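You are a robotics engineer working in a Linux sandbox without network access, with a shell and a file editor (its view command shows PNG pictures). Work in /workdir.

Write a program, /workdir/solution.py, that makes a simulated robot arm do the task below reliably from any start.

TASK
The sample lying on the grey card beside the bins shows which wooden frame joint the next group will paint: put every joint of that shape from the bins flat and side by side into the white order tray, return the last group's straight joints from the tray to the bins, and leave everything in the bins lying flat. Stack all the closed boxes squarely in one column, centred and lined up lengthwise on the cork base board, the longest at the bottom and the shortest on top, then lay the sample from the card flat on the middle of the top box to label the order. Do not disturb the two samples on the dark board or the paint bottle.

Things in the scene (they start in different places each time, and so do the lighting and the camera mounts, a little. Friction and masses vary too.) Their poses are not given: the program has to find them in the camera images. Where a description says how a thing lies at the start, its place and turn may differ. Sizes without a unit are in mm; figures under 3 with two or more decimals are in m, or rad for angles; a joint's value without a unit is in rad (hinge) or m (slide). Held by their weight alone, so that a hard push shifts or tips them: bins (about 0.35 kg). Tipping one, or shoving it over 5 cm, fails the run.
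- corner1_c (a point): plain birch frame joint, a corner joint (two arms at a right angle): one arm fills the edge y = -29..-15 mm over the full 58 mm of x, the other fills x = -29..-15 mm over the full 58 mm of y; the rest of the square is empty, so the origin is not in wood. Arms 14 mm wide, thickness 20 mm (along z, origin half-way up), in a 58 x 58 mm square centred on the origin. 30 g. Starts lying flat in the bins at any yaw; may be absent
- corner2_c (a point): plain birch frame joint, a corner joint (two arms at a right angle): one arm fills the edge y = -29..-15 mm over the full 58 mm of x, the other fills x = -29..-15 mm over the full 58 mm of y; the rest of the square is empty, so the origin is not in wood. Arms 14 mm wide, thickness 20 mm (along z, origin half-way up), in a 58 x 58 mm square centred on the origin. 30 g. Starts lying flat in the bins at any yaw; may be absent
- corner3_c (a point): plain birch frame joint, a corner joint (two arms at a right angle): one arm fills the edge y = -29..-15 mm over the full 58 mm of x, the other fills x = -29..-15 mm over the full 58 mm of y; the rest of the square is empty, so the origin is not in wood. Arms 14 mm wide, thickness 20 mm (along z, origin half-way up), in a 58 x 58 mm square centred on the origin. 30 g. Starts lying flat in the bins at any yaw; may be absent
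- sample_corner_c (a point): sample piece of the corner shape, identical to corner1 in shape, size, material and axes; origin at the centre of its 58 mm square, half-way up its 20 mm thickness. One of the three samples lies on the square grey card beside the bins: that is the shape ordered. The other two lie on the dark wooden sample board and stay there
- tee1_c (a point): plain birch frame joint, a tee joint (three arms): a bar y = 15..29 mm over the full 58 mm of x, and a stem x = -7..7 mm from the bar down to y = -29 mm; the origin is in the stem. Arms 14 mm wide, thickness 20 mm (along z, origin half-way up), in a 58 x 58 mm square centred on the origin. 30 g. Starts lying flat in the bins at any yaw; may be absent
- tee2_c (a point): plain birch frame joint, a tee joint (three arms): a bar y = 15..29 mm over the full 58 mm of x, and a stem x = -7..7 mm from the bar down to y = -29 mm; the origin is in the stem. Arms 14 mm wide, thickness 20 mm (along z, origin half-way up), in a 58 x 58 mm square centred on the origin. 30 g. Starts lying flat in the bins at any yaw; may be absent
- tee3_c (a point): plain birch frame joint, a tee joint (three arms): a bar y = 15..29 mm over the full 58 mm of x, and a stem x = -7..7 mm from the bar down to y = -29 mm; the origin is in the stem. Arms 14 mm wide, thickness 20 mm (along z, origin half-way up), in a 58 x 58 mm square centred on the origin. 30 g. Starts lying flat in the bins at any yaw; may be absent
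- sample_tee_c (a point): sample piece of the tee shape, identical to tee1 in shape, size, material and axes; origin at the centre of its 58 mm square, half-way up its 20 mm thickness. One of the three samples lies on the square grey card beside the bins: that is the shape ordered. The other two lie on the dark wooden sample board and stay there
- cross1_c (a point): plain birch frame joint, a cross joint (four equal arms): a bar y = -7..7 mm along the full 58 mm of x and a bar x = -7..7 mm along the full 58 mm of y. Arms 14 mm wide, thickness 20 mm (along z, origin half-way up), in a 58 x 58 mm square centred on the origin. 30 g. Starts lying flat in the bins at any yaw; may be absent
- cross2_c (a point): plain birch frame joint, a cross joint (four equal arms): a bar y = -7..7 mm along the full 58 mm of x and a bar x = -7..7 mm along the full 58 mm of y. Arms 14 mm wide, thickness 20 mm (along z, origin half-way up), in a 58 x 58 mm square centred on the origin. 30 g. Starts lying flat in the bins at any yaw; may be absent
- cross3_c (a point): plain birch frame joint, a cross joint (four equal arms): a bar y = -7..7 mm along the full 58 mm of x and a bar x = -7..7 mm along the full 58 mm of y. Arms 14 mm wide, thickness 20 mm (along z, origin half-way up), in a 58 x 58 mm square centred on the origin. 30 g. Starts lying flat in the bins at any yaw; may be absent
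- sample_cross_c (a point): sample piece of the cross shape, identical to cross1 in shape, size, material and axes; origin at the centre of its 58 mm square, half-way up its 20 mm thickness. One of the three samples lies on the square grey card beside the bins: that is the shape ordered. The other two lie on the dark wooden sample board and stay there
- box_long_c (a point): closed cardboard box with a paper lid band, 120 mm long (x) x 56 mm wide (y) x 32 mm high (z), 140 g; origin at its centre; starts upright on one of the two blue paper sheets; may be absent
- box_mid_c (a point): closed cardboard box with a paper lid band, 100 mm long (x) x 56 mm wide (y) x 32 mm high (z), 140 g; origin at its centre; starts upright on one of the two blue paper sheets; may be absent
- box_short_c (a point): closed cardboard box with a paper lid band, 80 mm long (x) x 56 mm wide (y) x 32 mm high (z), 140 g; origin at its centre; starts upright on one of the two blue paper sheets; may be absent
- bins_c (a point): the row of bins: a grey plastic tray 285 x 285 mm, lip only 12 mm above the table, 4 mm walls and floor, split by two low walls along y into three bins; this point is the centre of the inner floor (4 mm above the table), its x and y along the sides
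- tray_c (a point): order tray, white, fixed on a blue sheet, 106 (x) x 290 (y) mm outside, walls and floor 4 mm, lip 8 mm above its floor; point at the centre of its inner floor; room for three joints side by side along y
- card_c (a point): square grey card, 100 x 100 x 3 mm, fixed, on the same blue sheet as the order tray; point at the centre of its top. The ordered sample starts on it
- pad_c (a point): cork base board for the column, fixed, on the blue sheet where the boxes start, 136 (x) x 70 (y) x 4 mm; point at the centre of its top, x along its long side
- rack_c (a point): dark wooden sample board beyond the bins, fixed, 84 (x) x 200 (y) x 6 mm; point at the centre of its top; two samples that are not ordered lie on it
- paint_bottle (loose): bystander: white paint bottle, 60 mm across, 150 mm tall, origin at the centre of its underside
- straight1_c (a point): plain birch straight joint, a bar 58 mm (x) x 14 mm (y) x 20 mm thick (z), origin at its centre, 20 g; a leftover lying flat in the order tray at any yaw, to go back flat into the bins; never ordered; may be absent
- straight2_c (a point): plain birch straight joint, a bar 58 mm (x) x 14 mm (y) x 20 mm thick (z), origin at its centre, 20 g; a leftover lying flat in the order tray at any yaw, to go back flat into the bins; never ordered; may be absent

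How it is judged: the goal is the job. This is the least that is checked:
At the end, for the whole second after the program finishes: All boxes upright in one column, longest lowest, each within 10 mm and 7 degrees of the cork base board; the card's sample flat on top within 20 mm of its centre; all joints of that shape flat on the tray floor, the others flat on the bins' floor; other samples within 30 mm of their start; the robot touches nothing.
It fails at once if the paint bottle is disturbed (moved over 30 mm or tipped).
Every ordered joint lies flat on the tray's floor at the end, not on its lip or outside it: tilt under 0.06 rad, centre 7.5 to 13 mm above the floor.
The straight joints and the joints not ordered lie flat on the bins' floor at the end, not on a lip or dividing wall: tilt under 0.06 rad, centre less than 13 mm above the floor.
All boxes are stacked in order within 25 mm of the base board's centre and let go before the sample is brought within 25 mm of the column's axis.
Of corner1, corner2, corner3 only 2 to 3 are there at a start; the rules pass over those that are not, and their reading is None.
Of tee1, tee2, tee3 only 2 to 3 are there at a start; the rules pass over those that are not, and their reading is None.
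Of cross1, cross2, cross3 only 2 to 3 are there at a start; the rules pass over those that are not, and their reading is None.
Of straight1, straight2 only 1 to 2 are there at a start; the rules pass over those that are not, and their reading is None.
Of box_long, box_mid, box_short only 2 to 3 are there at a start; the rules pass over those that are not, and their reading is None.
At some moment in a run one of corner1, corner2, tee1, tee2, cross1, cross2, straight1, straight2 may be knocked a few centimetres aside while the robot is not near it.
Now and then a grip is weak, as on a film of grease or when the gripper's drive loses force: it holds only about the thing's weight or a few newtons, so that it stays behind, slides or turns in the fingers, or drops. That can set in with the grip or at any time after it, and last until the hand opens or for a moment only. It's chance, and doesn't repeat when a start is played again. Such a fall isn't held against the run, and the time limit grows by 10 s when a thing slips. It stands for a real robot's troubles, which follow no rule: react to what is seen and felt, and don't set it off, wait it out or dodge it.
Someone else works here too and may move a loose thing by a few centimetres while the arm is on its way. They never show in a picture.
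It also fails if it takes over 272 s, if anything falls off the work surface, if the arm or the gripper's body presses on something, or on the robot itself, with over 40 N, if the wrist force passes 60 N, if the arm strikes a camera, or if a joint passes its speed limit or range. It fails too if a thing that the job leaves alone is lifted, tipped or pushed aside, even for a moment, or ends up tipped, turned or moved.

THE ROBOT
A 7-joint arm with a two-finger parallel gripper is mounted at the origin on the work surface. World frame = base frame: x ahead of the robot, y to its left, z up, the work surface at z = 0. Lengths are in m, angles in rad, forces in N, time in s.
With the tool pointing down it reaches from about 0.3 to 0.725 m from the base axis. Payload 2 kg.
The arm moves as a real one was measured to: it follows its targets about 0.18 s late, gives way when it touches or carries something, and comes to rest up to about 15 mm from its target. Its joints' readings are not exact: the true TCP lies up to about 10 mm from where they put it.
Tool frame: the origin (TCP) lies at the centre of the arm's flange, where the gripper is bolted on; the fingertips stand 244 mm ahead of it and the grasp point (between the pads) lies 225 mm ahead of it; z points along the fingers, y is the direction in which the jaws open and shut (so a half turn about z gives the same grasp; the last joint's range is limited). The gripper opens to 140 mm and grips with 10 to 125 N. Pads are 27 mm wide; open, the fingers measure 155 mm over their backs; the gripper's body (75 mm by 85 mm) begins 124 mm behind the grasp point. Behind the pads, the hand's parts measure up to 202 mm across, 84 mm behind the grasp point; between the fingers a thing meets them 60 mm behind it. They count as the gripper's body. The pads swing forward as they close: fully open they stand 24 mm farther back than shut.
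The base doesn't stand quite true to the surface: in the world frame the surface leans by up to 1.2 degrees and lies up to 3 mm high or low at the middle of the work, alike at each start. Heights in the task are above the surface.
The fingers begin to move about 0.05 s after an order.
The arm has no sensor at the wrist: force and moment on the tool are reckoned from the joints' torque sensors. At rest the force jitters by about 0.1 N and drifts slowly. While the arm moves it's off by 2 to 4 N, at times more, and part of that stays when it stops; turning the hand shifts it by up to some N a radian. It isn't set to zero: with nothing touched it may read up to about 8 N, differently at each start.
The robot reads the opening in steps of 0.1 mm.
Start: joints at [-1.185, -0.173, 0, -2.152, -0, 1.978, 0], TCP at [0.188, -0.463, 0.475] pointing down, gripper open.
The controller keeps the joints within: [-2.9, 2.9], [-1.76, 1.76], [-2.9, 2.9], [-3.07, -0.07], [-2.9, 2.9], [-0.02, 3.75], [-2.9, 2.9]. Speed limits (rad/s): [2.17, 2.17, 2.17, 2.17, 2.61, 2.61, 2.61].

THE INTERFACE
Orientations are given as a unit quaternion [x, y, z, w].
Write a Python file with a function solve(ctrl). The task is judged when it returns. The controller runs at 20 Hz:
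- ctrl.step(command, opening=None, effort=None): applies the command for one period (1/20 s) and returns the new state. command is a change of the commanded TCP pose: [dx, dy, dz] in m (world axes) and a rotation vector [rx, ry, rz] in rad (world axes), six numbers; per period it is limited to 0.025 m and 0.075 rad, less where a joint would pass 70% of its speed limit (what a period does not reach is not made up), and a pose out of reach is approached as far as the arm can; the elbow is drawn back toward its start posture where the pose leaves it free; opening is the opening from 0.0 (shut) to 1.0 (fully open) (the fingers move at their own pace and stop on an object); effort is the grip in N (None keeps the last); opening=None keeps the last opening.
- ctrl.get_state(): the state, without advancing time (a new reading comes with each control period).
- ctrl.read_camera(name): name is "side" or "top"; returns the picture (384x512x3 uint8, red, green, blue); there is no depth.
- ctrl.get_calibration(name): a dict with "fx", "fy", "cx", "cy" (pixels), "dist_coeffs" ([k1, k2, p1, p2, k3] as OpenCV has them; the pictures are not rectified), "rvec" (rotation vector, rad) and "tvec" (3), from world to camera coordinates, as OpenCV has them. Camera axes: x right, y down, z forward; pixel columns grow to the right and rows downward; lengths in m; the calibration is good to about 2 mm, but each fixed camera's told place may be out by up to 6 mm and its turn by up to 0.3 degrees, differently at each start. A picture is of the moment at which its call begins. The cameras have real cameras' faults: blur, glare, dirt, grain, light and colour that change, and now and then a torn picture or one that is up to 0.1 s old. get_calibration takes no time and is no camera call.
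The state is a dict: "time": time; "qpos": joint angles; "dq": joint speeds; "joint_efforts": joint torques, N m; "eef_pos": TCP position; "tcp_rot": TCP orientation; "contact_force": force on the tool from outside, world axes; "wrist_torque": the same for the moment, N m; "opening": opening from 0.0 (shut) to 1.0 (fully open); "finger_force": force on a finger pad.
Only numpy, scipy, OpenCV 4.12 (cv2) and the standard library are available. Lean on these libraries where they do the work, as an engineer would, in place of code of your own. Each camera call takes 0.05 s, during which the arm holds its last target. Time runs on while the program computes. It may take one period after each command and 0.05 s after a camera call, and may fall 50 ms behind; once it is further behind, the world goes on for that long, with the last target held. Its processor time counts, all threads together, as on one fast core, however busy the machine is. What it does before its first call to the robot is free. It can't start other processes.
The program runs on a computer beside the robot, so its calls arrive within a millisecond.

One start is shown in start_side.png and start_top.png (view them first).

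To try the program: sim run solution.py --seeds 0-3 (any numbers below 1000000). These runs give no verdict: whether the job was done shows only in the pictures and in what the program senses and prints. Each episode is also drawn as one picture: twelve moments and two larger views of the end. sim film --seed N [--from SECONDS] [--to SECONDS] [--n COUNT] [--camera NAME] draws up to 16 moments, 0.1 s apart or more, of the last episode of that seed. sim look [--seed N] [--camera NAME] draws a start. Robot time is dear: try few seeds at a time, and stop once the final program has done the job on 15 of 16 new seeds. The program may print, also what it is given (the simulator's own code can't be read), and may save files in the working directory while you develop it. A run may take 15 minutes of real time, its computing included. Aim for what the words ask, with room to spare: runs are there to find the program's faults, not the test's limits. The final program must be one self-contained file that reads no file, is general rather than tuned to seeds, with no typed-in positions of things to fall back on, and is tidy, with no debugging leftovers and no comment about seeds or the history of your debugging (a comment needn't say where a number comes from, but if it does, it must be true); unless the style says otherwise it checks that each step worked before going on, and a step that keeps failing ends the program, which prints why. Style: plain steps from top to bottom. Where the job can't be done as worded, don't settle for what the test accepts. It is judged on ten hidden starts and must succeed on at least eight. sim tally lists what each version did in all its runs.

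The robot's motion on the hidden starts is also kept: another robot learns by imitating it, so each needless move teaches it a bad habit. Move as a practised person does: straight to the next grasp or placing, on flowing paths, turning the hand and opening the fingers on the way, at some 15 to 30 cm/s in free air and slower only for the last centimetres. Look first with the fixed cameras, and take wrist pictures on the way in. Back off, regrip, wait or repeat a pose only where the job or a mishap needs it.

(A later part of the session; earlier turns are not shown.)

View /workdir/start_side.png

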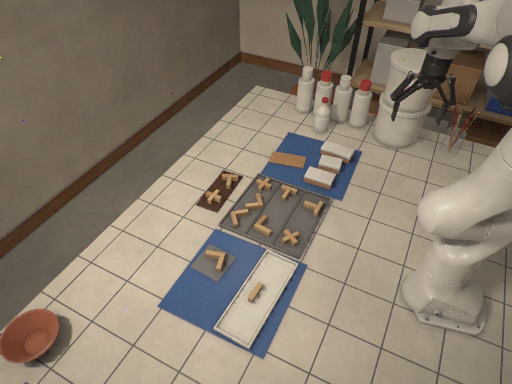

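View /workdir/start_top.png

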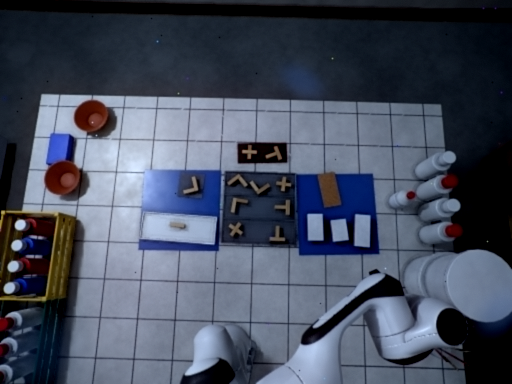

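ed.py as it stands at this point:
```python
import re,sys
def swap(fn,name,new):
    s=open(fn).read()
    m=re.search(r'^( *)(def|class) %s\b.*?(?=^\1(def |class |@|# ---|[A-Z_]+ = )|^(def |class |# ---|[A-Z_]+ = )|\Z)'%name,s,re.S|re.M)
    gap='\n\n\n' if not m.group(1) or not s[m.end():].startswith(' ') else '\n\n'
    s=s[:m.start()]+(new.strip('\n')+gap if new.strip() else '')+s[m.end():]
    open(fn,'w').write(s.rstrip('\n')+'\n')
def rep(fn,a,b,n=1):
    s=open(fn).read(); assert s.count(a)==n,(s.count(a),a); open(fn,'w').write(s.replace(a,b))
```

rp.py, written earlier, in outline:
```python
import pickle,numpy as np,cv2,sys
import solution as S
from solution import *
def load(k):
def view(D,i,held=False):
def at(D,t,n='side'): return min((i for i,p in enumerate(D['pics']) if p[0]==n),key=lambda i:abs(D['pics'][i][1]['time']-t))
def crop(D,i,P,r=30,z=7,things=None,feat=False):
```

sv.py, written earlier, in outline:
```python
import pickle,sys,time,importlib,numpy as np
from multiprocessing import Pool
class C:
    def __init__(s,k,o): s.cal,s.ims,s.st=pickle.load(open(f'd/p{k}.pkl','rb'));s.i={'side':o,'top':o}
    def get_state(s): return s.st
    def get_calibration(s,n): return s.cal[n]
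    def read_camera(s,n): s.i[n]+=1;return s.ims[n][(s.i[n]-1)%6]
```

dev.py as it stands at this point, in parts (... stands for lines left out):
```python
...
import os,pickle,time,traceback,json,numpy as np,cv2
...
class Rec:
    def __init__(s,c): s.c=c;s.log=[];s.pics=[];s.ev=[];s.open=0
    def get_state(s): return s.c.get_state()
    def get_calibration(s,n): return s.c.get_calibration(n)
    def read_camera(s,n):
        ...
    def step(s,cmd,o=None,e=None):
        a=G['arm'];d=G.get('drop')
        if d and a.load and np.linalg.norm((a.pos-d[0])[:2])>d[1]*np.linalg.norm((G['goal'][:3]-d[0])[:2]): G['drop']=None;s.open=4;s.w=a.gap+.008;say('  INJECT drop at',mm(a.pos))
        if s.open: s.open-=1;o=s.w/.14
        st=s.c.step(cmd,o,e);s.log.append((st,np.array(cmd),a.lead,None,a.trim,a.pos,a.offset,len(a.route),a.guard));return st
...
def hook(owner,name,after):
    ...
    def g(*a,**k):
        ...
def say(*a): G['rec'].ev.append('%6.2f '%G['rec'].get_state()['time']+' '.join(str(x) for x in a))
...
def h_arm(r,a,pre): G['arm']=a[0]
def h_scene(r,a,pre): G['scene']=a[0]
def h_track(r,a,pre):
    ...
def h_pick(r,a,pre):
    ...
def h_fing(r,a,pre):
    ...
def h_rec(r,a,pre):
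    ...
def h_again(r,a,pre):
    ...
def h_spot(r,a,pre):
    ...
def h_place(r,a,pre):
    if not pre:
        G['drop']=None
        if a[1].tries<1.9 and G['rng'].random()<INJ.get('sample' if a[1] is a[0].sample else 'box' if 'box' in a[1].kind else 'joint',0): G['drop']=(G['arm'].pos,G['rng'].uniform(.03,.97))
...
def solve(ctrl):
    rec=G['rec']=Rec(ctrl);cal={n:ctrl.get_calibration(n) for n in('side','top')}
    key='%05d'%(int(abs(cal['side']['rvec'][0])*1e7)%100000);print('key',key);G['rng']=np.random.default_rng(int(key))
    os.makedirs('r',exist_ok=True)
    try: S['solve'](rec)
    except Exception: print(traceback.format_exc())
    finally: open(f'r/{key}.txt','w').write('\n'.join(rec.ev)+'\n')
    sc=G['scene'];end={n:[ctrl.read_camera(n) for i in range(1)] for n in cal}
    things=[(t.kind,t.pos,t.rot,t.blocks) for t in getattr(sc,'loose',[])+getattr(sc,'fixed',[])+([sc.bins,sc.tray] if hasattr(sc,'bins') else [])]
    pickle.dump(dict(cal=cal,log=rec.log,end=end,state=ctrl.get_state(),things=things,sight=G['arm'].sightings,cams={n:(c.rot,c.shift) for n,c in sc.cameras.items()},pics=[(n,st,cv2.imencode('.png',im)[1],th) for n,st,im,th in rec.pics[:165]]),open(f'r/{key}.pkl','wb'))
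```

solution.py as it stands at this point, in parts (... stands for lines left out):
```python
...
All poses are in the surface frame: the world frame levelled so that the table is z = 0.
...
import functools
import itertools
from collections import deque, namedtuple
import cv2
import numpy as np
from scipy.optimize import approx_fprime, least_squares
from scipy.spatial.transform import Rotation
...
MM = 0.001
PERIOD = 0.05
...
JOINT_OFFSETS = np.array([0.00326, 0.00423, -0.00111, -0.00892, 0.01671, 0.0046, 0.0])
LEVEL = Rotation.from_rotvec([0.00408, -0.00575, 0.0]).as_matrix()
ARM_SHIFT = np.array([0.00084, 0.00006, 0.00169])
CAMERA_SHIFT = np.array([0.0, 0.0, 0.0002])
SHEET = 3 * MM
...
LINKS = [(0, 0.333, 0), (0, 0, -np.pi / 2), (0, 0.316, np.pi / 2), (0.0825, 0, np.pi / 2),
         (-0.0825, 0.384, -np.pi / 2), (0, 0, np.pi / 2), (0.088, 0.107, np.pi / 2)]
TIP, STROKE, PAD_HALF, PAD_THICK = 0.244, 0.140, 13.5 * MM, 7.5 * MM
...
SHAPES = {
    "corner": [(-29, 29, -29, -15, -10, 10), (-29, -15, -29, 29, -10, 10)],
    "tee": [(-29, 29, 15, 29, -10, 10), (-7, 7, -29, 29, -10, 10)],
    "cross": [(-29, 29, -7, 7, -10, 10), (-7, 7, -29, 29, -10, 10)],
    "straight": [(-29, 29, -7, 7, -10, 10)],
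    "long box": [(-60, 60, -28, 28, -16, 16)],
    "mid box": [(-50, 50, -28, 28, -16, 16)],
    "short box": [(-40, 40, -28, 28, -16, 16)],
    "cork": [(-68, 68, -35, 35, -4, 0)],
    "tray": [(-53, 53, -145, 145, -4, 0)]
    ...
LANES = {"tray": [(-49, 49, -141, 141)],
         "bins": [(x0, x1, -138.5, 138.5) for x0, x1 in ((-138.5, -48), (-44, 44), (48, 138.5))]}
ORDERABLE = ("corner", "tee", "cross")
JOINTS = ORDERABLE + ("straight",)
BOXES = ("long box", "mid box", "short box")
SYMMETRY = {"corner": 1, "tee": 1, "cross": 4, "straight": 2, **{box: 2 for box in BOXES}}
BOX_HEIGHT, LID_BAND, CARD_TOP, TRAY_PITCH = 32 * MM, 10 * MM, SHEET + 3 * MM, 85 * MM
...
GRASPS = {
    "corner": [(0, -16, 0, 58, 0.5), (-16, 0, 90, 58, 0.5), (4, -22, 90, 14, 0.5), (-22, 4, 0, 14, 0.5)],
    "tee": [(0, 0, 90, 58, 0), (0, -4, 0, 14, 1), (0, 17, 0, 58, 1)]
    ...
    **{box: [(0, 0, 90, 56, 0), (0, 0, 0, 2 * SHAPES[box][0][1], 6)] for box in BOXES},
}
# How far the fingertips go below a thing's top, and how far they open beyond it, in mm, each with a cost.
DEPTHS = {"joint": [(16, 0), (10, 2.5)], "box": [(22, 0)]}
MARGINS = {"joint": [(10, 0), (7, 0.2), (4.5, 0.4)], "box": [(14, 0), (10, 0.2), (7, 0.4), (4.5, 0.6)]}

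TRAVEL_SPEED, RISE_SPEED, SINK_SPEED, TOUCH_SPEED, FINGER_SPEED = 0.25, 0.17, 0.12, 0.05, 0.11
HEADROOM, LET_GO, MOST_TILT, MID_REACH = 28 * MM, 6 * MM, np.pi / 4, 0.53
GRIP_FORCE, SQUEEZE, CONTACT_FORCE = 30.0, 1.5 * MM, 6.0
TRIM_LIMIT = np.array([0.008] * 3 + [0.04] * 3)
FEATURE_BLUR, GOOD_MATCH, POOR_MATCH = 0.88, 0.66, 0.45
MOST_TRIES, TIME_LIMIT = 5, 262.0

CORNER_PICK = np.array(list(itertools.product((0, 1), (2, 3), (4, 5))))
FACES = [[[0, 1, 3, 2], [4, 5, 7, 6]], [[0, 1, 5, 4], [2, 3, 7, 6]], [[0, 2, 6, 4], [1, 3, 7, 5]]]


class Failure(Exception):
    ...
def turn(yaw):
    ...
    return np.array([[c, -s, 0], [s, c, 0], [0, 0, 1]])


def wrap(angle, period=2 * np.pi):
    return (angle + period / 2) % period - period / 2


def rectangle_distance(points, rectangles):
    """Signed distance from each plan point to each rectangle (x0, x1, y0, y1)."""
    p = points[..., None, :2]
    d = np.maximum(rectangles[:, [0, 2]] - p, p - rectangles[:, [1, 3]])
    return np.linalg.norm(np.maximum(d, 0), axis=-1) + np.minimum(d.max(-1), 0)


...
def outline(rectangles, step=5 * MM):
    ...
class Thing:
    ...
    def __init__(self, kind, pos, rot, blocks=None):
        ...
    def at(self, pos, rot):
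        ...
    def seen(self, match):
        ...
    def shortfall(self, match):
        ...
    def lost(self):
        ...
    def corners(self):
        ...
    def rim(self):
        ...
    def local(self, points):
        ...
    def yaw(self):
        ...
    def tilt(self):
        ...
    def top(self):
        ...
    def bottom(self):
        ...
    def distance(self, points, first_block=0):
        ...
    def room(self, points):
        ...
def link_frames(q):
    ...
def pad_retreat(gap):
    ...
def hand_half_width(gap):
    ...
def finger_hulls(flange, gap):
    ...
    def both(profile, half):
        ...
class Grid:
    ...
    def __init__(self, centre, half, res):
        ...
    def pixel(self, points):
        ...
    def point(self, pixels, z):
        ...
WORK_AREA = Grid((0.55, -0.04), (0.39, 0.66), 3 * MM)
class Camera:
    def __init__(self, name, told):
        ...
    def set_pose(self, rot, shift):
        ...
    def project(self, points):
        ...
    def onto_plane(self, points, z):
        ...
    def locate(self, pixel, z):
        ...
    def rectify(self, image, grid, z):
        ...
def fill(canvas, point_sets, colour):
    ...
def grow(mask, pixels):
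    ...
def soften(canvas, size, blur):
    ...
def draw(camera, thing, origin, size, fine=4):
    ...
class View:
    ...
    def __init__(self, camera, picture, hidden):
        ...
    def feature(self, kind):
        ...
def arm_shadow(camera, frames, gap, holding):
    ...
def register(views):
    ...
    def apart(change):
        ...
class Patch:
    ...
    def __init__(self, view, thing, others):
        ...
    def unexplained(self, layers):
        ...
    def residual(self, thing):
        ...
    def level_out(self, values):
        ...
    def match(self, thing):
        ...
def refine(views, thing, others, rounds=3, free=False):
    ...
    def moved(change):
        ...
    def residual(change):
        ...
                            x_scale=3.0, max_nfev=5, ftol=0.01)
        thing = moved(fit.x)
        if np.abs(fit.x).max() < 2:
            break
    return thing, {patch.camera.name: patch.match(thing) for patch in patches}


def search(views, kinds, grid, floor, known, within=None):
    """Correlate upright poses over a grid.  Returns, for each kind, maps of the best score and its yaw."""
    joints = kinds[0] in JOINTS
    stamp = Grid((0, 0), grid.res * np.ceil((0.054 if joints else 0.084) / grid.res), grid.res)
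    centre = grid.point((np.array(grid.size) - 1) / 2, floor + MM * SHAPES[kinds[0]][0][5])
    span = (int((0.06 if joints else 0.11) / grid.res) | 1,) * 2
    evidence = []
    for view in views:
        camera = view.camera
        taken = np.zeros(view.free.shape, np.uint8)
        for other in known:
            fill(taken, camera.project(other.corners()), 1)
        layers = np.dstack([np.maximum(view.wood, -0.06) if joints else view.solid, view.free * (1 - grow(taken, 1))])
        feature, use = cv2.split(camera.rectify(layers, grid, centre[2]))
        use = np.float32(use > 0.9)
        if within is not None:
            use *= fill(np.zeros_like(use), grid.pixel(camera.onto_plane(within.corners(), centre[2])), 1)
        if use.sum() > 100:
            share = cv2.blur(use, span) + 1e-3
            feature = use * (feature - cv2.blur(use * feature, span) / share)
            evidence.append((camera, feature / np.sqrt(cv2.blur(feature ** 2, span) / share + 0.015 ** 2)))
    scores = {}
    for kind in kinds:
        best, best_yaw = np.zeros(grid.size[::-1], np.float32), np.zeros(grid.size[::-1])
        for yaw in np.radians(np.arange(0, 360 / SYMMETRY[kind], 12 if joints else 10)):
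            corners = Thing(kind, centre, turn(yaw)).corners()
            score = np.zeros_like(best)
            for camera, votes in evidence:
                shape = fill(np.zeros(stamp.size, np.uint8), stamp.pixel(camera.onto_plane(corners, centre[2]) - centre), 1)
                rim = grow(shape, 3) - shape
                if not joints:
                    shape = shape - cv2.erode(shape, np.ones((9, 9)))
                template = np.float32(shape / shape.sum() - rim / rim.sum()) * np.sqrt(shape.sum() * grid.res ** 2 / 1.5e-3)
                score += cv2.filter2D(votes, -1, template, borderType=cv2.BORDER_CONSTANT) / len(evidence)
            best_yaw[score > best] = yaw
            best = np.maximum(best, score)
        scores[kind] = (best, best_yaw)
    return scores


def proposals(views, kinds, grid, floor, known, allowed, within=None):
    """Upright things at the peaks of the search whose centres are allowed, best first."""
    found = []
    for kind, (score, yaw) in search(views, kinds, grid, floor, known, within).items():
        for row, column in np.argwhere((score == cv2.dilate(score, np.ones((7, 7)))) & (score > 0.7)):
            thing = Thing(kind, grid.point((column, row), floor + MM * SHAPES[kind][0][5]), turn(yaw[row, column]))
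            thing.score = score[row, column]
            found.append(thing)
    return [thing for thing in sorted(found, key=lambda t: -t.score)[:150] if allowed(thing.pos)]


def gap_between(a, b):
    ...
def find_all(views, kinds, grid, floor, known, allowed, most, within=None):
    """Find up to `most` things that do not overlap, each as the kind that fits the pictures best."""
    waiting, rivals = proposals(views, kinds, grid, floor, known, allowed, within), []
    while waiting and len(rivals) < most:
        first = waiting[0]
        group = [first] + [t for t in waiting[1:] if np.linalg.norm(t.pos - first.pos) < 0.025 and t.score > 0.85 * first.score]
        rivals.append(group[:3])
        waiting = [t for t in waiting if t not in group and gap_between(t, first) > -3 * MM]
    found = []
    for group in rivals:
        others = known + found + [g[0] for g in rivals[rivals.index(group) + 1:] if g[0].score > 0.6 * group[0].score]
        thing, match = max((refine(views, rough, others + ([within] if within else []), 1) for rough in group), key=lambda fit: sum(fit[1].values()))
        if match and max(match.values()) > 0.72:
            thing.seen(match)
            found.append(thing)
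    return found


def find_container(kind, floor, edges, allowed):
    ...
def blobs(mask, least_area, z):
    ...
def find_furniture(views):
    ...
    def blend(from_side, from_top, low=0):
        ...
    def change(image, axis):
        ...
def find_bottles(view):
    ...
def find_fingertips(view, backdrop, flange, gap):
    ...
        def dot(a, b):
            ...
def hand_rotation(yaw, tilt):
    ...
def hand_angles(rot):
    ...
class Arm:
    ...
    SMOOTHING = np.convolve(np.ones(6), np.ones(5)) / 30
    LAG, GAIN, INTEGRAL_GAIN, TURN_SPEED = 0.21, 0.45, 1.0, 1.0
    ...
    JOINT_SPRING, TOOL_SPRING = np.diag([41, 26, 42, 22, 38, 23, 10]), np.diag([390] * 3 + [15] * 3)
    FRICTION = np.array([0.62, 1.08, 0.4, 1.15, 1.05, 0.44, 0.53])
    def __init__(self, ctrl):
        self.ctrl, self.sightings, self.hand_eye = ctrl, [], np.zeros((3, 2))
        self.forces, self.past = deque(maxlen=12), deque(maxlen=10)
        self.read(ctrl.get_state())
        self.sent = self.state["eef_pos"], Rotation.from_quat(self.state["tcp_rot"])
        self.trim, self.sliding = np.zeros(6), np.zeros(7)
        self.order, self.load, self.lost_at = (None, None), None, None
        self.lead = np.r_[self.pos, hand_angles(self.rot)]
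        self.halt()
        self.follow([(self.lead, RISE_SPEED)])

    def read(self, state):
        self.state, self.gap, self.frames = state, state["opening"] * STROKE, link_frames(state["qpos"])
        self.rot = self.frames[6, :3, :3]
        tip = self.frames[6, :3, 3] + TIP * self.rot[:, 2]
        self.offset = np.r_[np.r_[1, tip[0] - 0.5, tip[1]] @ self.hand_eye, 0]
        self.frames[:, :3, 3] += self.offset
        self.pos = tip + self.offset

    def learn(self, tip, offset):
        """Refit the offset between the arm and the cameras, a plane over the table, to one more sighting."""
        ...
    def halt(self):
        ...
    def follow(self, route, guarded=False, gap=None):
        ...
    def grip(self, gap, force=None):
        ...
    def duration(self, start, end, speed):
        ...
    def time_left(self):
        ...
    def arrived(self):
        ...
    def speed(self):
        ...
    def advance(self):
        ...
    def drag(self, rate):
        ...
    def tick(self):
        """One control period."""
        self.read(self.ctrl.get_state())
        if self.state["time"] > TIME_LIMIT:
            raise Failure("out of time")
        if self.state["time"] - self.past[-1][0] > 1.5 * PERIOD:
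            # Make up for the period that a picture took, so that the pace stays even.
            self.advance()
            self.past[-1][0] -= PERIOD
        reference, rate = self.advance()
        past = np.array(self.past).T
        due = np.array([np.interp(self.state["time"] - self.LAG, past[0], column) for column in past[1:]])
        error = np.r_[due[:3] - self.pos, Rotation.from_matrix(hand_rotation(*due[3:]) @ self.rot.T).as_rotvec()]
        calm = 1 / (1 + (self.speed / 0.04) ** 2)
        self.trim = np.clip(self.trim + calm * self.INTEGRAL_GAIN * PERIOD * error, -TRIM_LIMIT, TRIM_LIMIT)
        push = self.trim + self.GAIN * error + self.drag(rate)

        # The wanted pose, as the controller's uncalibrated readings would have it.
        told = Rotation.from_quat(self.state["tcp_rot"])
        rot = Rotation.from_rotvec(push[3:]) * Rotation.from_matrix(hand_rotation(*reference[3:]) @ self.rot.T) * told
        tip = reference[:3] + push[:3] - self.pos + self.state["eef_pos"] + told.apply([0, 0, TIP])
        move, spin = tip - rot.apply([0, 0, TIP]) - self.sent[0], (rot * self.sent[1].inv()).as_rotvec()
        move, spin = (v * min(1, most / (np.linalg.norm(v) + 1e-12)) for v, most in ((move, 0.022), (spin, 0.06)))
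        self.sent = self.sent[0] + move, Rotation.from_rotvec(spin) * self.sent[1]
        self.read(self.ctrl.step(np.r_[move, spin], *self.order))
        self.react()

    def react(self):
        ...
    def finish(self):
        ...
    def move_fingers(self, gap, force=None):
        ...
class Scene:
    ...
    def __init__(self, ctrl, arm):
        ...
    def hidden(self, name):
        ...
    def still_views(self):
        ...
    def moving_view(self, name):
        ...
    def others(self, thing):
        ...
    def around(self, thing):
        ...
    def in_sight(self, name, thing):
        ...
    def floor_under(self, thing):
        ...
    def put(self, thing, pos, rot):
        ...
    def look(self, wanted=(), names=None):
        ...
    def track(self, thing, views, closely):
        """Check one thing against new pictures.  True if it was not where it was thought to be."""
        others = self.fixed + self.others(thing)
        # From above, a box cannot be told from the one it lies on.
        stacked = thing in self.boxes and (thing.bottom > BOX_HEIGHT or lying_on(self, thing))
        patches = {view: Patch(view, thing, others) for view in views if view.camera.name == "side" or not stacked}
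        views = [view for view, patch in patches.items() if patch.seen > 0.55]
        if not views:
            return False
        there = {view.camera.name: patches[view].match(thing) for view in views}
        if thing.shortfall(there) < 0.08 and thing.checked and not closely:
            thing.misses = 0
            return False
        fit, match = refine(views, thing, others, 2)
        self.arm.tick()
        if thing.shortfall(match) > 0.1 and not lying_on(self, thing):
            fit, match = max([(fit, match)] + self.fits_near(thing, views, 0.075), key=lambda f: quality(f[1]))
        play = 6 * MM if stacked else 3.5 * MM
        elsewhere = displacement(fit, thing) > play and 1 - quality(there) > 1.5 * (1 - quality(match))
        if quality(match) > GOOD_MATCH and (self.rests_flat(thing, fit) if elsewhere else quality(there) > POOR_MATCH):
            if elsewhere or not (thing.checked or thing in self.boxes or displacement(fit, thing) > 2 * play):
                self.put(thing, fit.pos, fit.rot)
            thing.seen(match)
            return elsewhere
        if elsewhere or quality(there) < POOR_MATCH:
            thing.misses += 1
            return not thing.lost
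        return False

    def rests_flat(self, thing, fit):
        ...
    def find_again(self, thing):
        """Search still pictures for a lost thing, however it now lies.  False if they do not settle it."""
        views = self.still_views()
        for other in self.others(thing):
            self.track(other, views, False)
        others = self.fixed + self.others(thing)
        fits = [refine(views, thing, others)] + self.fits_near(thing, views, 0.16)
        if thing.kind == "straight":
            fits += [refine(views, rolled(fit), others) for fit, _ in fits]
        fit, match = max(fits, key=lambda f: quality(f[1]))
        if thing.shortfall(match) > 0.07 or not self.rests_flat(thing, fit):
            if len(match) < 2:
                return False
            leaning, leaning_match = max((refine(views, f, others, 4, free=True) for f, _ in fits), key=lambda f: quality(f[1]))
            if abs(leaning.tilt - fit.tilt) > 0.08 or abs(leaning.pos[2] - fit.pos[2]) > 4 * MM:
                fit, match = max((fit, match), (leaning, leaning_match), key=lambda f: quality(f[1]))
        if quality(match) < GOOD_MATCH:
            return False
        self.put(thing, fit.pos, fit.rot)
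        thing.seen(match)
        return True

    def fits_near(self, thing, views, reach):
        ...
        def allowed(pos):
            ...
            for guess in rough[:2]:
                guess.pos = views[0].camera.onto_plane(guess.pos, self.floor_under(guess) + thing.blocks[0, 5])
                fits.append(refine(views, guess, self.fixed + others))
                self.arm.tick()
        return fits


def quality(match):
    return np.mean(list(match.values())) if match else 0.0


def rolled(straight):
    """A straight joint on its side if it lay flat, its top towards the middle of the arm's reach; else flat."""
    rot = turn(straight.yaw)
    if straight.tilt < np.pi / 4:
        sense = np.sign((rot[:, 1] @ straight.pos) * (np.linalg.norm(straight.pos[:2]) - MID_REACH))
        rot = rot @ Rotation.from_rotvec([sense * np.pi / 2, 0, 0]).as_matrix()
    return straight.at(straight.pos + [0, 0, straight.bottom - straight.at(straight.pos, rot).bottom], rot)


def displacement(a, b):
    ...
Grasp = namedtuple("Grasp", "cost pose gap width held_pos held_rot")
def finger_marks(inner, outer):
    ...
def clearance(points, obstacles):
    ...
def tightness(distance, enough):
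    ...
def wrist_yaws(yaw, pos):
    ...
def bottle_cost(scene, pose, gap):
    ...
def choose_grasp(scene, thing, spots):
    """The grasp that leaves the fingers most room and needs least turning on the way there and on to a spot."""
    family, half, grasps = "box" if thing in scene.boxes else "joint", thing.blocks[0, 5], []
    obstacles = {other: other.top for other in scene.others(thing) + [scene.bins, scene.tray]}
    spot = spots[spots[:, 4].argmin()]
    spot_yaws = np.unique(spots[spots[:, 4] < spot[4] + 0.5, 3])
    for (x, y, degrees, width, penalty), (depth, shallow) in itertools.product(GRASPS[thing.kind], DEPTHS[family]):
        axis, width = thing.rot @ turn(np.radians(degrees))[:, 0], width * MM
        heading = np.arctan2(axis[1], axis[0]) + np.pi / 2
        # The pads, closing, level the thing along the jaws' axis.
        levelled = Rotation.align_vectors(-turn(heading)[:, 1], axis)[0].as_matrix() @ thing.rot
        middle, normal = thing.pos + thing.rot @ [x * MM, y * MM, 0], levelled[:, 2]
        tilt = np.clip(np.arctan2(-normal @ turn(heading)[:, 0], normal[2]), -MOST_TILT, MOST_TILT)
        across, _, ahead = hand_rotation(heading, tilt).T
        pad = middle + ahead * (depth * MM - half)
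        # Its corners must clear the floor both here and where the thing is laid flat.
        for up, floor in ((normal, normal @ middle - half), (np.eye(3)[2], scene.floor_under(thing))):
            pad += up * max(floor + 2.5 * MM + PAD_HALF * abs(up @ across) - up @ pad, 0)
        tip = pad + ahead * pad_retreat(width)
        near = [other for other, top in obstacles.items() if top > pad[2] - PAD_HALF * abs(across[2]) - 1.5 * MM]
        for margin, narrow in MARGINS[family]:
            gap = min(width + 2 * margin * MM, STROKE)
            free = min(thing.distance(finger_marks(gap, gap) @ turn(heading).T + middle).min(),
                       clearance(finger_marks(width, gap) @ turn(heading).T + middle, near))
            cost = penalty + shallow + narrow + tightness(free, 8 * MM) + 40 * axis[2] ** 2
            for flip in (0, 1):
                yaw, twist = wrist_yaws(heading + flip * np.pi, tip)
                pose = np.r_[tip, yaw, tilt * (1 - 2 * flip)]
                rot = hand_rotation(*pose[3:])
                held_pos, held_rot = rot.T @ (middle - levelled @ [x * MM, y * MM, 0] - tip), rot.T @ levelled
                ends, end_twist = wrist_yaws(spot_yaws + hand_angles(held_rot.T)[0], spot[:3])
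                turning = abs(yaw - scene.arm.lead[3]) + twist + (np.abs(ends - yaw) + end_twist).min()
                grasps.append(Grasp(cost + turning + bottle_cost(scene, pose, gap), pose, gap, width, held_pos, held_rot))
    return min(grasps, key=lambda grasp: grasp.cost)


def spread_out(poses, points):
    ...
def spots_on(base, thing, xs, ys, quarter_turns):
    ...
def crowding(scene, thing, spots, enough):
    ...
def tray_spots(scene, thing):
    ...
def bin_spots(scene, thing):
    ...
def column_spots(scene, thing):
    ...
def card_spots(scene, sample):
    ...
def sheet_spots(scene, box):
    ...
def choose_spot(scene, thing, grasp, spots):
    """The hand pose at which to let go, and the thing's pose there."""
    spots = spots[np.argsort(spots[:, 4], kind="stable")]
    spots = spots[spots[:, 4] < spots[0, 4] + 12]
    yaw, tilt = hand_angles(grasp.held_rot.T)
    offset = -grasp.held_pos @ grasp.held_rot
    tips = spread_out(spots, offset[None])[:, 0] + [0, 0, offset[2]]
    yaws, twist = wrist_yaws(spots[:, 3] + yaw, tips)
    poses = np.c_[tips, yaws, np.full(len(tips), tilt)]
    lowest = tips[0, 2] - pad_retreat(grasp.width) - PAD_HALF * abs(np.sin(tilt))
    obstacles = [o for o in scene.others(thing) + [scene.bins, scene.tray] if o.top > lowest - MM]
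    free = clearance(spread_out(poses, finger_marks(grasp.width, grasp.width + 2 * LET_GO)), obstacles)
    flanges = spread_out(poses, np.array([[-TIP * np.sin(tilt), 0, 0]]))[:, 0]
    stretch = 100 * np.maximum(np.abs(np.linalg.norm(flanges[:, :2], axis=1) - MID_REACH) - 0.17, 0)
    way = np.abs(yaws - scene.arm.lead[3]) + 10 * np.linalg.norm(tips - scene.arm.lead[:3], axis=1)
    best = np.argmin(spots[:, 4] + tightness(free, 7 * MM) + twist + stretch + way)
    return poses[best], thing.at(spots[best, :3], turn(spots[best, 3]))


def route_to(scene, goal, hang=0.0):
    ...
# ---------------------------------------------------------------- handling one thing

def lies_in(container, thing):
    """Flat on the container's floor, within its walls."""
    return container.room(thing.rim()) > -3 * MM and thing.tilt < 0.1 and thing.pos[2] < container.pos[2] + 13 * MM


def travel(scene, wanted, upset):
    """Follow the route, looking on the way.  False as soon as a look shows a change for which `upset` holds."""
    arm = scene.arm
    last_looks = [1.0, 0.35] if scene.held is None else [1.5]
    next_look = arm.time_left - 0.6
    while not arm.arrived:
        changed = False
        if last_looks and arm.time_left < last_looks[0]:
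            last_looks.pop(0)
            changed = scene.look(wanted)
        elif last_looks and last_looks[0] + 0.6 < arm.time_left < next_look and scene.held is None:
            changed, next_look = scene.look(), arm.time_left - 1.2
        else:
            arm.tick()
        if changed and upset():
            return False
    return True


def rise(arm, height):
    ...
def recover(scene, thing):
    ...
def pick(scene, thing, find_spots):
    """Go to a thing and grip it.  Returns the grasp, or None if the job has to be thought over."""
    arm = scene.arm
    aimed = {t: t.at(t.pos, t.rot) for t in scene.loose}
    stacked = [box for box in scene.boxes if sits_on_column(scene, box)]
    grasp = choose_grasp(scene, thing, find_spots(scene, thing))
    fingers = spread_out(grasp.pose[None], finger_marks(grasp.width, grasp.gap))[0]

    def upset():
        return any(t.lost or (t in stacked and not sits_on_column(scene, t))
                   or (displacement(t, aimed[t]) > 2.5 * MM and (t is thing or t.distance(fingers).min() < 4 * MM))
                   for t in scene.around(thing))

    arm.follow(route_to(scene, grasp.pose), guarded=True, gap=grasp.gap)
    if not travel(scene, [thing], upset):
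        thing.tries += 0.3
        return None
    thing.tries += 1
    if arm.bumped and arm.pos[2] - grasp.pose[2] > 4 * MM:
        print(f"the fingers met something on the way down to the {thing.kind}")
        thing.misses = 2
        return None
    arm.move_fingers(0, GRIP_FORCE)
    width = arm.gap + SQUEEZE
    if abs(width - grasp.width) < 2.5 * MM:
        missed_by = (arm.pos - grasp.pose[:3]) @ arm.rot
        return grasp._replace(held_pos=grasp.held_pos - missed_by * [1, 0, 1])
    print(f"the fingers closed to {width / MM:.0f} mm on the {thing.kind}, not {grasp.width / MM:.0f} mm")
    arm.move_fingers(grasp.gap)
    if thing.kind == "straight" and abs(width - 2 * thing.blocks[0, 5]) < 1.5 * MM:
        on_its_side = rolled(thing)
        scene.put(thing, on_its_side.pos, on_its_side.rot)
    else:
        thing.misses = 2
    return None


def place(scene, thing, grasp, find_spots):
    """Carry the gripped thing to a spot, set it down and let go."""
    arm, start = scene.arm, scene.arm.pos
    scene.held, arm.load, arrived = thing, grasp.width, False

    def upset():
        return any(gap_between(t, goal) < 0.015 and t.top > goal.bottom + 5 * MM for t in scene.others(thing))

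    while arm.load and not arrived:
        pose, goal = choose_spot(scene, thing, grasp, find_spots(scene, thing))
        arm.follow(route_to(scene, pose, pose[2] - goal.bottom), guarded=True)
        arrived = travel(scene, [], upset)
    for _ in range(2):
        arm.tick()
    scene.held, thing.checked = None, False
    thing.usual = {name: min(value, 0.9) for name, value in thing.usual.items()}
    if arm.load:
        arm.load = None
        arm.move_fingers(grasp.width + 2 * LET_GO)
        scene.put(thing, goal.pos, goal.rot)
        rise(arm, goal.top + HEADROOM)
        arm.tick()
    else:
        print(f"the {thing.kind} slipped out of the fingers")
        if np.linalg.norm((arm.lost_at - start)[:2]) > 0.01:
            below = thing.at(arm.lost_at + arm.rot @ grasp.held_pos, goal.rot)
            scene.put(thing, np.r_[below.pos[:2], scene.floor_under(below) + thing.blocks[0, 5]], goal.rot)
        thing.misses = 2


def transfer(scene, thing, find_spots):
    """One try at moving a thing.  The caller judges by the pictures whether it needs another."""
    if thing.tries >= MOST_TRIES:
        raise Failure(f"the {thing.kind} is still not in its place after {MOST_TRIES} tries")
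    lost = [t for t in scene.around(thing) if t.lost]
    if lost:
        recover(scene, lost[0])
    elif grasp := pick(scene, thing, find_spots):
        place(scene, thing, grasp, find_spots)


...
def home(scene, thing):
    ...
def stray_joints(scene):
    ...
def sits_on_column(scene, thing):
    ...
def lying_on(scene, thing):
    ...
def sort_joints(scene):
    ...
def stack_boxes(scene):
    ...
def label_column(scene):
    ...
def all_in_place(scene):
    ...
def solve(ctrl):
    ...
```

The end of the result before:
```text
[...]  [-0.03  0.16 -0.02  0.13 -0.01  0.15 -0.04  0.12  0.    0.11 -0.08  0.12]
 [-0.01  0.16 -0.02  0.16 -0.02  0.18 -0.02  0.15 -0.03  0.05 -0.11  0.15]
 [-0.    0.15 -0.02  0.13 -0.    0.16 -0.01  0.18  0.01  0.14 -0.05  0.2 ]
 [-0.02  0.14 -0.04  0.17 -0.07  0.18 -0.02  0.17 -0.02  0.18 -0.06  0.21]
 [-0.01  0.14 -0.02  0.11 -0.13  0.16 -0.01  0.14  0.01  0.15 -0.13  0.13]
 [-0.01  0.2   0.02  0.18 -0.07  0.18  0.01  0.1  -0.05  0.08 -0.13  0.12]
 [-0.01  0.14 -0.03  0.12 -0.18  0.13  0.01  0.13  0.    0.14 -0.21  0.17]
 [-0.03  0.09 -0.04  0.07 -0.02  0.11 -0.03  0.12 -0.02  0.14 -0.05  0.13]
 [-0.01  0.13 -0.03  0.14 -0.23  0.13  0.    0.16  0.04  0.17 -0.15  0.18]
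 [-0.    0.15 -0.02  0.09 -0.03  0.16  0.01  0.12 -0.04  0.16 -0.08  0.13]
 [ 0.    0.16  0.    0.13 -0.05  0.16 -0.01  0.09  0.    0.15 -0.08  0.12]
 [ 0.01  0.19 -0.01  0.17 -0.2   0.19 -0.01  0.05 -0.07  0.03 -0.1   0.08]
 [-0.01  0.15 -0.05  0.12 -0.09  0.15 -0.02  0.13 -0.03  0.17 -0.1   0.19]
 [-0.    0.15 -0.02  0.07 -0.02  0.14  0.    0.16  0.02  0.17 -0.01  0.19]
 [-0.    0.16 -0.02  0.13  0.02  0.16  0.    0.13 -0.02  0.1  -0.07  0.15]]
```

```bash
cd /workdir && export OPENBLAS_NUM_THREADS=1 && cat > e4.py <<'EOF'
from ed import *
f='solution.py'
swap(f,'search','''
def search(views, kinds, grid, floor, known, within=None):
    """Correlate upright poses over a grid.  Returns, for each kind, maps of the best score and its yaw."""
    joints = kinds[0] in JOINTS
    stamp = Grid((0, 0), grid.res * np.ceil((0.054 if joints else 0.084) / grid.res), grid.res)
    centre = grid.point((np.array(grid.size) - 1) / 2, floor + MM * SHAPES[kinds[0]][0][5])
    span = (int((0.06 if joints else 0.11) / grid.res) | 1,) * 2
    evidence, sight = [], 0
    for view in views:
        camera = view.camera
        taken = np.zeros(view.free.shape, np.uint8)
        for other in known:
            fill(taken, camera.project(other.corners()), 1)
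        layers = np.dstack([np.maximum(view.wood, -0.035) if joints else view.solid, view.free * (1 - grow(taken, 1)), view.free])
        feature, use, free = cv2.split(camera.rectify(layers, grid, centre[2]))
        use = np.float32(use > 0.9)
        if within is not None:
            use *= fill(np.zeros_like(use), grid.pixel(camera.onto_plane(within.corners(), centre[2])), 1)
        # The top camera can wash out the colour of the wood, so it has less say where both see.
        say = 2.0 if joints and camera.name == "side" else 1.0
        share = cv2.blur(use, span) + 1e-3
        feature = use * (feature - cv2.blur(use * feature, span) / share)
        noise = 0.03 if joints else 0.015
        evidence.append((camera, say * feature / np.sqrt(cv2.blur(feature ** 2, span) / share + noise ** 2)))
        sight = sight + say * cv2.blur(free, span)
    scores = {}
    for kind in kinds:
        best, best_yaw = np.zeros(grid.size[::-1], np.float32), np.zeros(grid.size[::-1])
        for yaw in np.radians(np.arange(0, 360 / SYMMETRY[kind], 12 if joints else 10)):
            corners = Thing(kind, centre, turn(yaw)).corners()
            score = np.zeros_like(best)
            for camera, votes in evidence:
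                shape = fill(np.zeros(stamp.size, np.uint8), stamp.pixel(camera.onto_plane(corners, centre[2]) - centre), 1)
                rim = grow(shape, 3) - shape
                if not joints:
                    shape = shape - cv2.erode(shape, np.ones((9, 9)))
                template = np.float32(shape / shape.sum() - rim / rim.sum()) * np.sqrt(shape.sum() * grid.res ** 2 / 1.5e-3)
                score += cv2.filter2D(votes, -1, template, borderType=cv2.BORDER_CONSTANT)
            best_yaw[score > best] = yaw
            best = np.maximum(best, score)
        scores[kind] = (best / np.maximum(sight, 1), best_yaw)
    return scores
''')
EOF
python3 e4.py
cat > b3.py <<'EOF'
from rp import *
import sv
from multiprocessing import Pool
old=S.find_all
def run(a):
    k,o=a;out=[]
    def fa(views,kinds,grid,floor,known,allowed,most,within=None):
        found=old(views,kinds,grid,floor,known,allowed,most,within)
        S.PEAK=.4
        pr=proposals(views,kinds,grid,floor,known,allowed,within)
        true=[max([p.score for p in pr if p.kind==t.kind and np.linalg.norm(p.pos-t.pos)<.012],default=0) for t in found]
        false=[p for p in pr if all(gap_between(p,t)>-.003 for t in found)]
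        m=refine(views,false[0],known+found+([within] if within else []),1)[1] if false else {}
        out.append([len(found),min(true,default=0),false[0].score if false else 0,m.get('side',0),m.get('top',0)]);S.PEAK=.7
        return found
    S.find_all=fa;c=sv.C(k,o)
    try: Scene(c,Arm(c))
    except Failure as f: print(k,f)
    return out
if __name__=='__main__':
    with Pool(4) as p: o=np.array(p.map(run,[(k,o) for o in(0,3) for k in range(36)]))
    for i,n in enumerate(('bins','tray','card','boxes')):
        a=o[:,i];print(n,'count',a[:,0].sum(),'true',np.sort(a[:,1])[:6],np.argsort(a[:,1])[:6]%36,'false',np.sort(a[:,2])[-6:],np.argsort(a[:,2])[-6:]%36,'fm side',np.sort(a[:,3])[-4:],'top',np.sort(a[:,4])[-4:])
EOF
sed -i 's/(score > 0.7)):/(score > PEAK)):/; s/^FEATURE_BLUR, GOOD_MATCH, POOR_MATCH = 0.88, 0.66, 0.45/FEATURE_BLUR, PEAK, GOOD_MATCH, POOR_MATCH = 0.88, 0.7, 0.66, 0.45/' solution.py; python3 b3.py; python3 sv.py
```

```text
bins count 540.0 true [1.35 1.36 1.38 1.41 1.43 1.43] [16 16 15 15 34 34] false [0.   0.   0.48 0.5  0.88 0.88] [34 35  6  6  4  4] fm side [0.12 0.14 0.56 0.59] top [0.04 0.07 0.25 0.31]
tray count 102.0 true [1.12 1.13 1.25 1.26 1.28 1.28] [ 5  5 30 30 14 14] false [0.53 0.54 0.57 0.57 0.57 0.6 ] [15 20  4  5  5  4] fm side [0.37 0.4  0.43 0.46] top [0.5  0.5  0.51 0.54]
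card count 72.0 true [1.37 1.37 1.66 1.66 1.7  1.7 ] [18 18 23 23  8 34] false [0.   0.   0.   0.41 0.45 0.53] [34 31 35 15 23 20] fm side [0.   0.05 0.08 0.41] top [0.   0.21 0.23 0.4 ]
boxes count 180.0 true [1.74 1.77 1.84 1.85 1.95 1.96] [30 30 13 13 12 22] false [0.9  0.9  0.9  0.9  0.91 0.92] [22 22 12 19  5 12] fm side [0.45 0.45 0.46 0.71] top [0.4  0.42 0.44 0.53]
5 count 15 16
old-new time 0.9601628410000007
  tee        99 mean [0.49 0.34 0.96 0.89] max [1.22 2.32] min [0.86 0.75]
  corner     96 mean [0.46 0.39 0.95 0.9 ] max [1.45 1.18] min [0.75 0.75]
  cross      111 mean [0.46 0.41 0.96 0.89] max [1.55 1.82] min [0.85 0.79]
  straight   50 mean [0.54 0.39 0.96 0.88] max [2.13 2.1 ] min [0.92 0.75]
  long box   31 mean [0.36 0.14 0.92 0.97] max [0.98 0.52] min [0.75 0.9 ]
  mid box    30 mean [0.35 0.2  0.94 0.96] max [1.14 1.27] min [0.8  0.75]
  short box  29 mean [0.34 0.2  0.93 0.96] max [1.11 1.43] min [0.77 0.75]
  cork       36 mean [0.2  0.09 0.9  0.9 ] max [0.97 0.36] min [0.9 0.9]
  bins       36 mean [0.13 0.02 0.9  0.9 ] max [1.25 0.1 ] min [0.9 0.9]
  tray       36 mean [0.13 0.04 0.9  0.9 ] max [0.35 0.17] min [0.9 0.9]
new-new2 time 1.0270459850000009
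  tee        99 mean [0.54 0.35 0.96 0.89] max [1.65 1.78] min [0.86 0.75]
  corner     96 mean [0.56 0.35 0.95 0.89] max [2.28 1.34] min [0.75 0.75]
  cross      111 mean [0.56 0.4  0.96 0.89] max [1.82 1.77] min [0.85 0.75]
  straight   51 mean [0.74 0.43 0.96 0.87] max [3.47 1.52] min [0.91 0.75]
  long box   31 mean [0.55 0.18 0.92 0.97] max [1.73 0.5 ] min [0.75 0.9 ]
  mid box    30 mean [0.56 0.19 0.93 0.96] max [1.53 0.8 ] min [0.8  0.75]
  short box  29 mean [0.51 0.31 0.93 0.97] max [1.43 0.93] min [0.77 0.75]
  cork       36 mean [0.57 0.16 0.9  0.9 ] max [1.63 1.47] min [0.9 0.9]
  bins       36 mean [0.62 0.06 0.9  0.9 ] max [2.51 0.24] min [0.9 0.9]
  tray       36 mean [0.6  0.05 0.9  0.9 ] max [2.18 0.26] min [0.9 0.9]
```

```bash
cd /workdir && export OPENBLAS_NUM_THREADS=1 && cat > e5.py <<'EOF'
from ed import *
f='solution.py'
rep(f,"""    while waiting and len(rivals) < most:
""","""    while waiting and len(rivals) < most and (not rivals or waiting[0].score > 0.55 * rivals[0][0].score):
""")
rep(f,"""        others = known + found + [g[0] for g in rivals[rivals.index(group) + 1:] if g[0].score > 0.6 * group[0].score]
        thing, match = max((refine(views, rough, others + ([within] if within else []), 1) for rough in group), key=lambda fit: sum(fit[1].values()))
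""","""        others = known + found + [g[0] for g in rivals[rivals.index(group) + 1:]] + ([within] if within else [])
        thing, match = best_fit(refine(views, rough, others, 1) for rough in group)
""")
rep(f,'''def quality(match):
    return np.mean(list(match.values())) if match else 0.0


''','')
rep(f,'''def search(views,''','''def quality(match):
    return np.mean(list(match.values())) if match else 0.0


def best_fit(fits):
    return max(fits, key=lambda fit: quality(fit[1]))


def search(views,''')
rep(f,"max([(fit, match)] + self.fits_near(thing, views, 0.075), key=lambda f: quality(f[1]))","best_fit([(fit, match)] + self.fits_near(thing, views, 0.075))")
rep(f,"max(fits, key=lambda f: quality(f[1]))","best_fit(fits)")
rep(f,"max((refine(views, f, others, 4, free=True) for f, _ in fits), key=lambda f: quality(f[1]))","best_fit(refine(views, f, others, 4, free=True) for f, _ in fits)")
rep(f,"max((fit, match), (leaning, leaning_match), key=lambda f: quality(f[1]))","best_fit([(fit, match), (leaning, leaning_match)])")
# tilts
rep(f,"HEADROOM, LET_GO, MOST_TILT, MID_REACH = 28 * MM, 6 * MM, np.pi / 4, 0.53","""HEADROOM, LET_GO, MID_REACH = 28 * MM, 6 * MM, 0.53
# A thing let go at a lean of up to FALLS_FLAT rights itself; the hand tilts to take out the rest.
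FALLS_FLAT, MOST_TILT = 0.35, np.pi / 4""")
rep(f,"""        tilt = np.clip(np.arctan2(-normal @ turn(heading)[:, 0], normal[2]), -MOST_TILT, MOST_TILT)
""","""        tilt = beyond(np.arctan2(-normal @ turn(heading)[:, 0], normal[2]), MOST_TILT + FALLS_FLAT)
""")
rep(f,'''def rectangle_distance(''','''def beyond(value, limit):
    return value - np.clip(value, -limit, limit)


def rectangle_distance(''')
rep(f,"""    yaw, tilt = hand_angles(grasp.held_rot.T)
""","""    yaw, lean = hand_angles(grasp.held_rot.T)
    tilt = beyond(lean, FALLS_FLAT)
""")
rep(f,"""    flanges = spread_out(poses, np.array([[-TIP * np.sin(tilt), 0, 0]]))[:, 0]
    stretch = 100 * np.maximum(np.abs(np.linalg.norm(flanges[:, :2], axis=1) - MID_REACH) - 0.17, 0)
""","""    # A tilt to the side is safe; inwards it stretches the arm, and outwards it locks the wrist.
    stretch = 60 * (np.sin(tilt) * np.cos(yaws - np.arctan2(tips[:, 1], tips[:, 0]))) ** 2
""")
rep(f,'''its top towards the middle of the arm's reach; else flat."""''','''turned so that the arm can tilt to its top; else flat."""''')
rep(f,"(np.linalg.norm(straight.pos[:2]) - MID_REACH))","(np.linalg.norm(straight.pos[:2]) - MID_REACH - 0.04))")
# astray
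rep(f,"""        self.read(ctrl.get_state())
        self.sent = self.state["eef_pos"], Rotation.from_quat(self.state["tcp_rot"])
        self.trim, self.sliding = np.zeros(6), np.zeros(7)
        self.order, self.load, self.lost_at = (None, None), None, None
        self.lead = np.r_[self.pos, hand_angles(self.rot)]
        self.halt()
        self.follow([(self.lead, RISE_SPEED)])
""","""        self.order, self.load, self.lost_at = (None, None), None, None
        self.read(ctrl.get_state())
        self.lead = np.r_[self.pos, hand_angles(self.rot)]
        self.start_afresh()

    def start_afresh(self):
        \"\"\"Let the arm come to rest, and take its readings for the pose last sent.\"\"\"
        for _ in range(30):
            if self.speed > 0.01:
                self.read(self.ctrl.step(np.zeros(6), *self.order))
        self.sent = self.state["eef_pos"], Rotation.from_quat(self.state["tcp_rot"])
        self.trim, self.sliding, self.astray = np.zeros(6), np.zeros(7), False
        self.halt()
        self.follow([(self.lead, RISE_SPEED)])
""")
rep(f,"""        calm = 1 / (1""","""        self.astray = np.linalg.norm(error[:3]) > 0.025 or np.linalg.norm(error[3:]) > 0.12
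        calm = 1 / (1""")
rep(f,'''    """Follow the route, looking on the way.  False as soon as a look shows a change for which `upset` holds."""''',
'''    """Follow the route, looking on the way.  False if the hand strays, or a look shows a change for which `upset` holds."""''')
rep(f,"""        if changed and upset():
            return False
""","""        if arm.astray:
            print("the hand strayed from its route")
            arm.start_afresh()
            return False
        if changed and upset():
            return False
""")
rep(f,"""    while arm.load and not arrived:
""","""    while arm.load and not arrived:
        count_try(thing, 0.3)
""")
rep(f,"""    if not travel(scene, [thing], upset):
        thing.tries += 0.3
        return None
    thing.tries += 1
""","""    count_try(thing, 0.3)
    if not travel(scene, [thing], upset):
        return None
    count_try(thing, 0.4)
""")
rep(f,"""    if thing.tries >= MOST_TRIES:
        raise Failure(f"the {thing.kind} is still not in its place after {MOST_TRIES} tries")
    lost""","""    lost""")
rep(f,'''def travel(scene''','''def count_try(thing, share):
    """Going for a thing, gripping it and carrying it each use up a share of one try."""
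    thing.tries += share
    if thing.tries > MOST_TRIES:
        raise Failure(f"the {thing.kind} is still not in its place after {MOST_TRIES} tries")


def travel(scene''')
rep(f,"MOST_TRIES, TIME_LIMIT = 5, 262.0","MOST_TRIES, TIME_LIMIT = 6, 262.0")
rep('dev.py',"a[1].tries<1.9","a[1].tries<1.5")
rep('dev.py',"        if s.open:","        G['maxerr']=max(G.get('maxerr',0),np.linalg.norm(np.array([np.interp(a.state['time']-a.LAG,np.array(a.past)[:,0],np.array(a.past)[:,i]) for i in(1,2,3)])-a.pos))\n        if s.open:")
rep('dev.py',"    finally: open","    finally: say('maxerr',mm(G['maxerr']));open")
EOF
python3 e5.py && python3 b3.py && cat > b4.py <<'EOF'
from rp import *
D=load('s11');P=(.4435,.223,.014)
sheet([crop(D,at(D,t,n),P,r=22,z=8) for t,n in((14.4,'side'),(17.9,'side'),(17.9,'top'),(1,'top'))]+[crop(D,at(D,t,n),(.513,.107,.014),r=22,z=8,things=[]) for t,n in((26.8,'side'),(29.9,'side'),(43,'side'),(29.9,'top'))])
for i,p in enumerate(D['pics']):
    if 17<p[1]['time']<18.4: print(p[0],p[1]['time'])
EOF
python3 b4.py
```

View /workdir/o.png

```text
bins count 540.0 true [1.35 1.36 1.38 1.41 1.43 1.43] [16 16 15 15 34 34] false [0.   0.   0.48 0.5  0.88 0.88] [34 35  6  6  4  4] fm side [0.12 0.14 0.56 0.59] top [0.04 0.07 0.25 0.31]
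tray count 102.0 true [1.12 1.13 1.25 1.26 1.28 1.28] [ 5  5 30 30 14 14] false [0.53 0.54 0.57 0.57 0.57 0.6 ] [15 20  4  5  5  4] fm side [0.37 0.4  0.43 0.46] top [0.5  0.5  0.51 0.54]
card count 72.0 true [1.37 1.37 1.66 1.66 1.7  1.7 ] [18 18 23 23  8 34] false [0.   0.   0.   0.41 0.45 0.53] [34 31 35 15 23 20] fm side [0.   0.05 0.08 0.41] top [0.   0.21 0.23 0.4 ]
boxes count 180.0 true [1.74 1.77 1.84 1.85 1.95 1.96] [30 30 13 13 12 22] false [0.9  0.9  0.9  0.9  0.91 0.92] [22 22 12 19  5 12] fm side [0.45 0.45 0.46 0.71] top [0.4  0.42 0.44 0.53]
side 17.5917
top 17.6417
side 17.6917
top 17.7417
side 17.7917
top 17.8417
```

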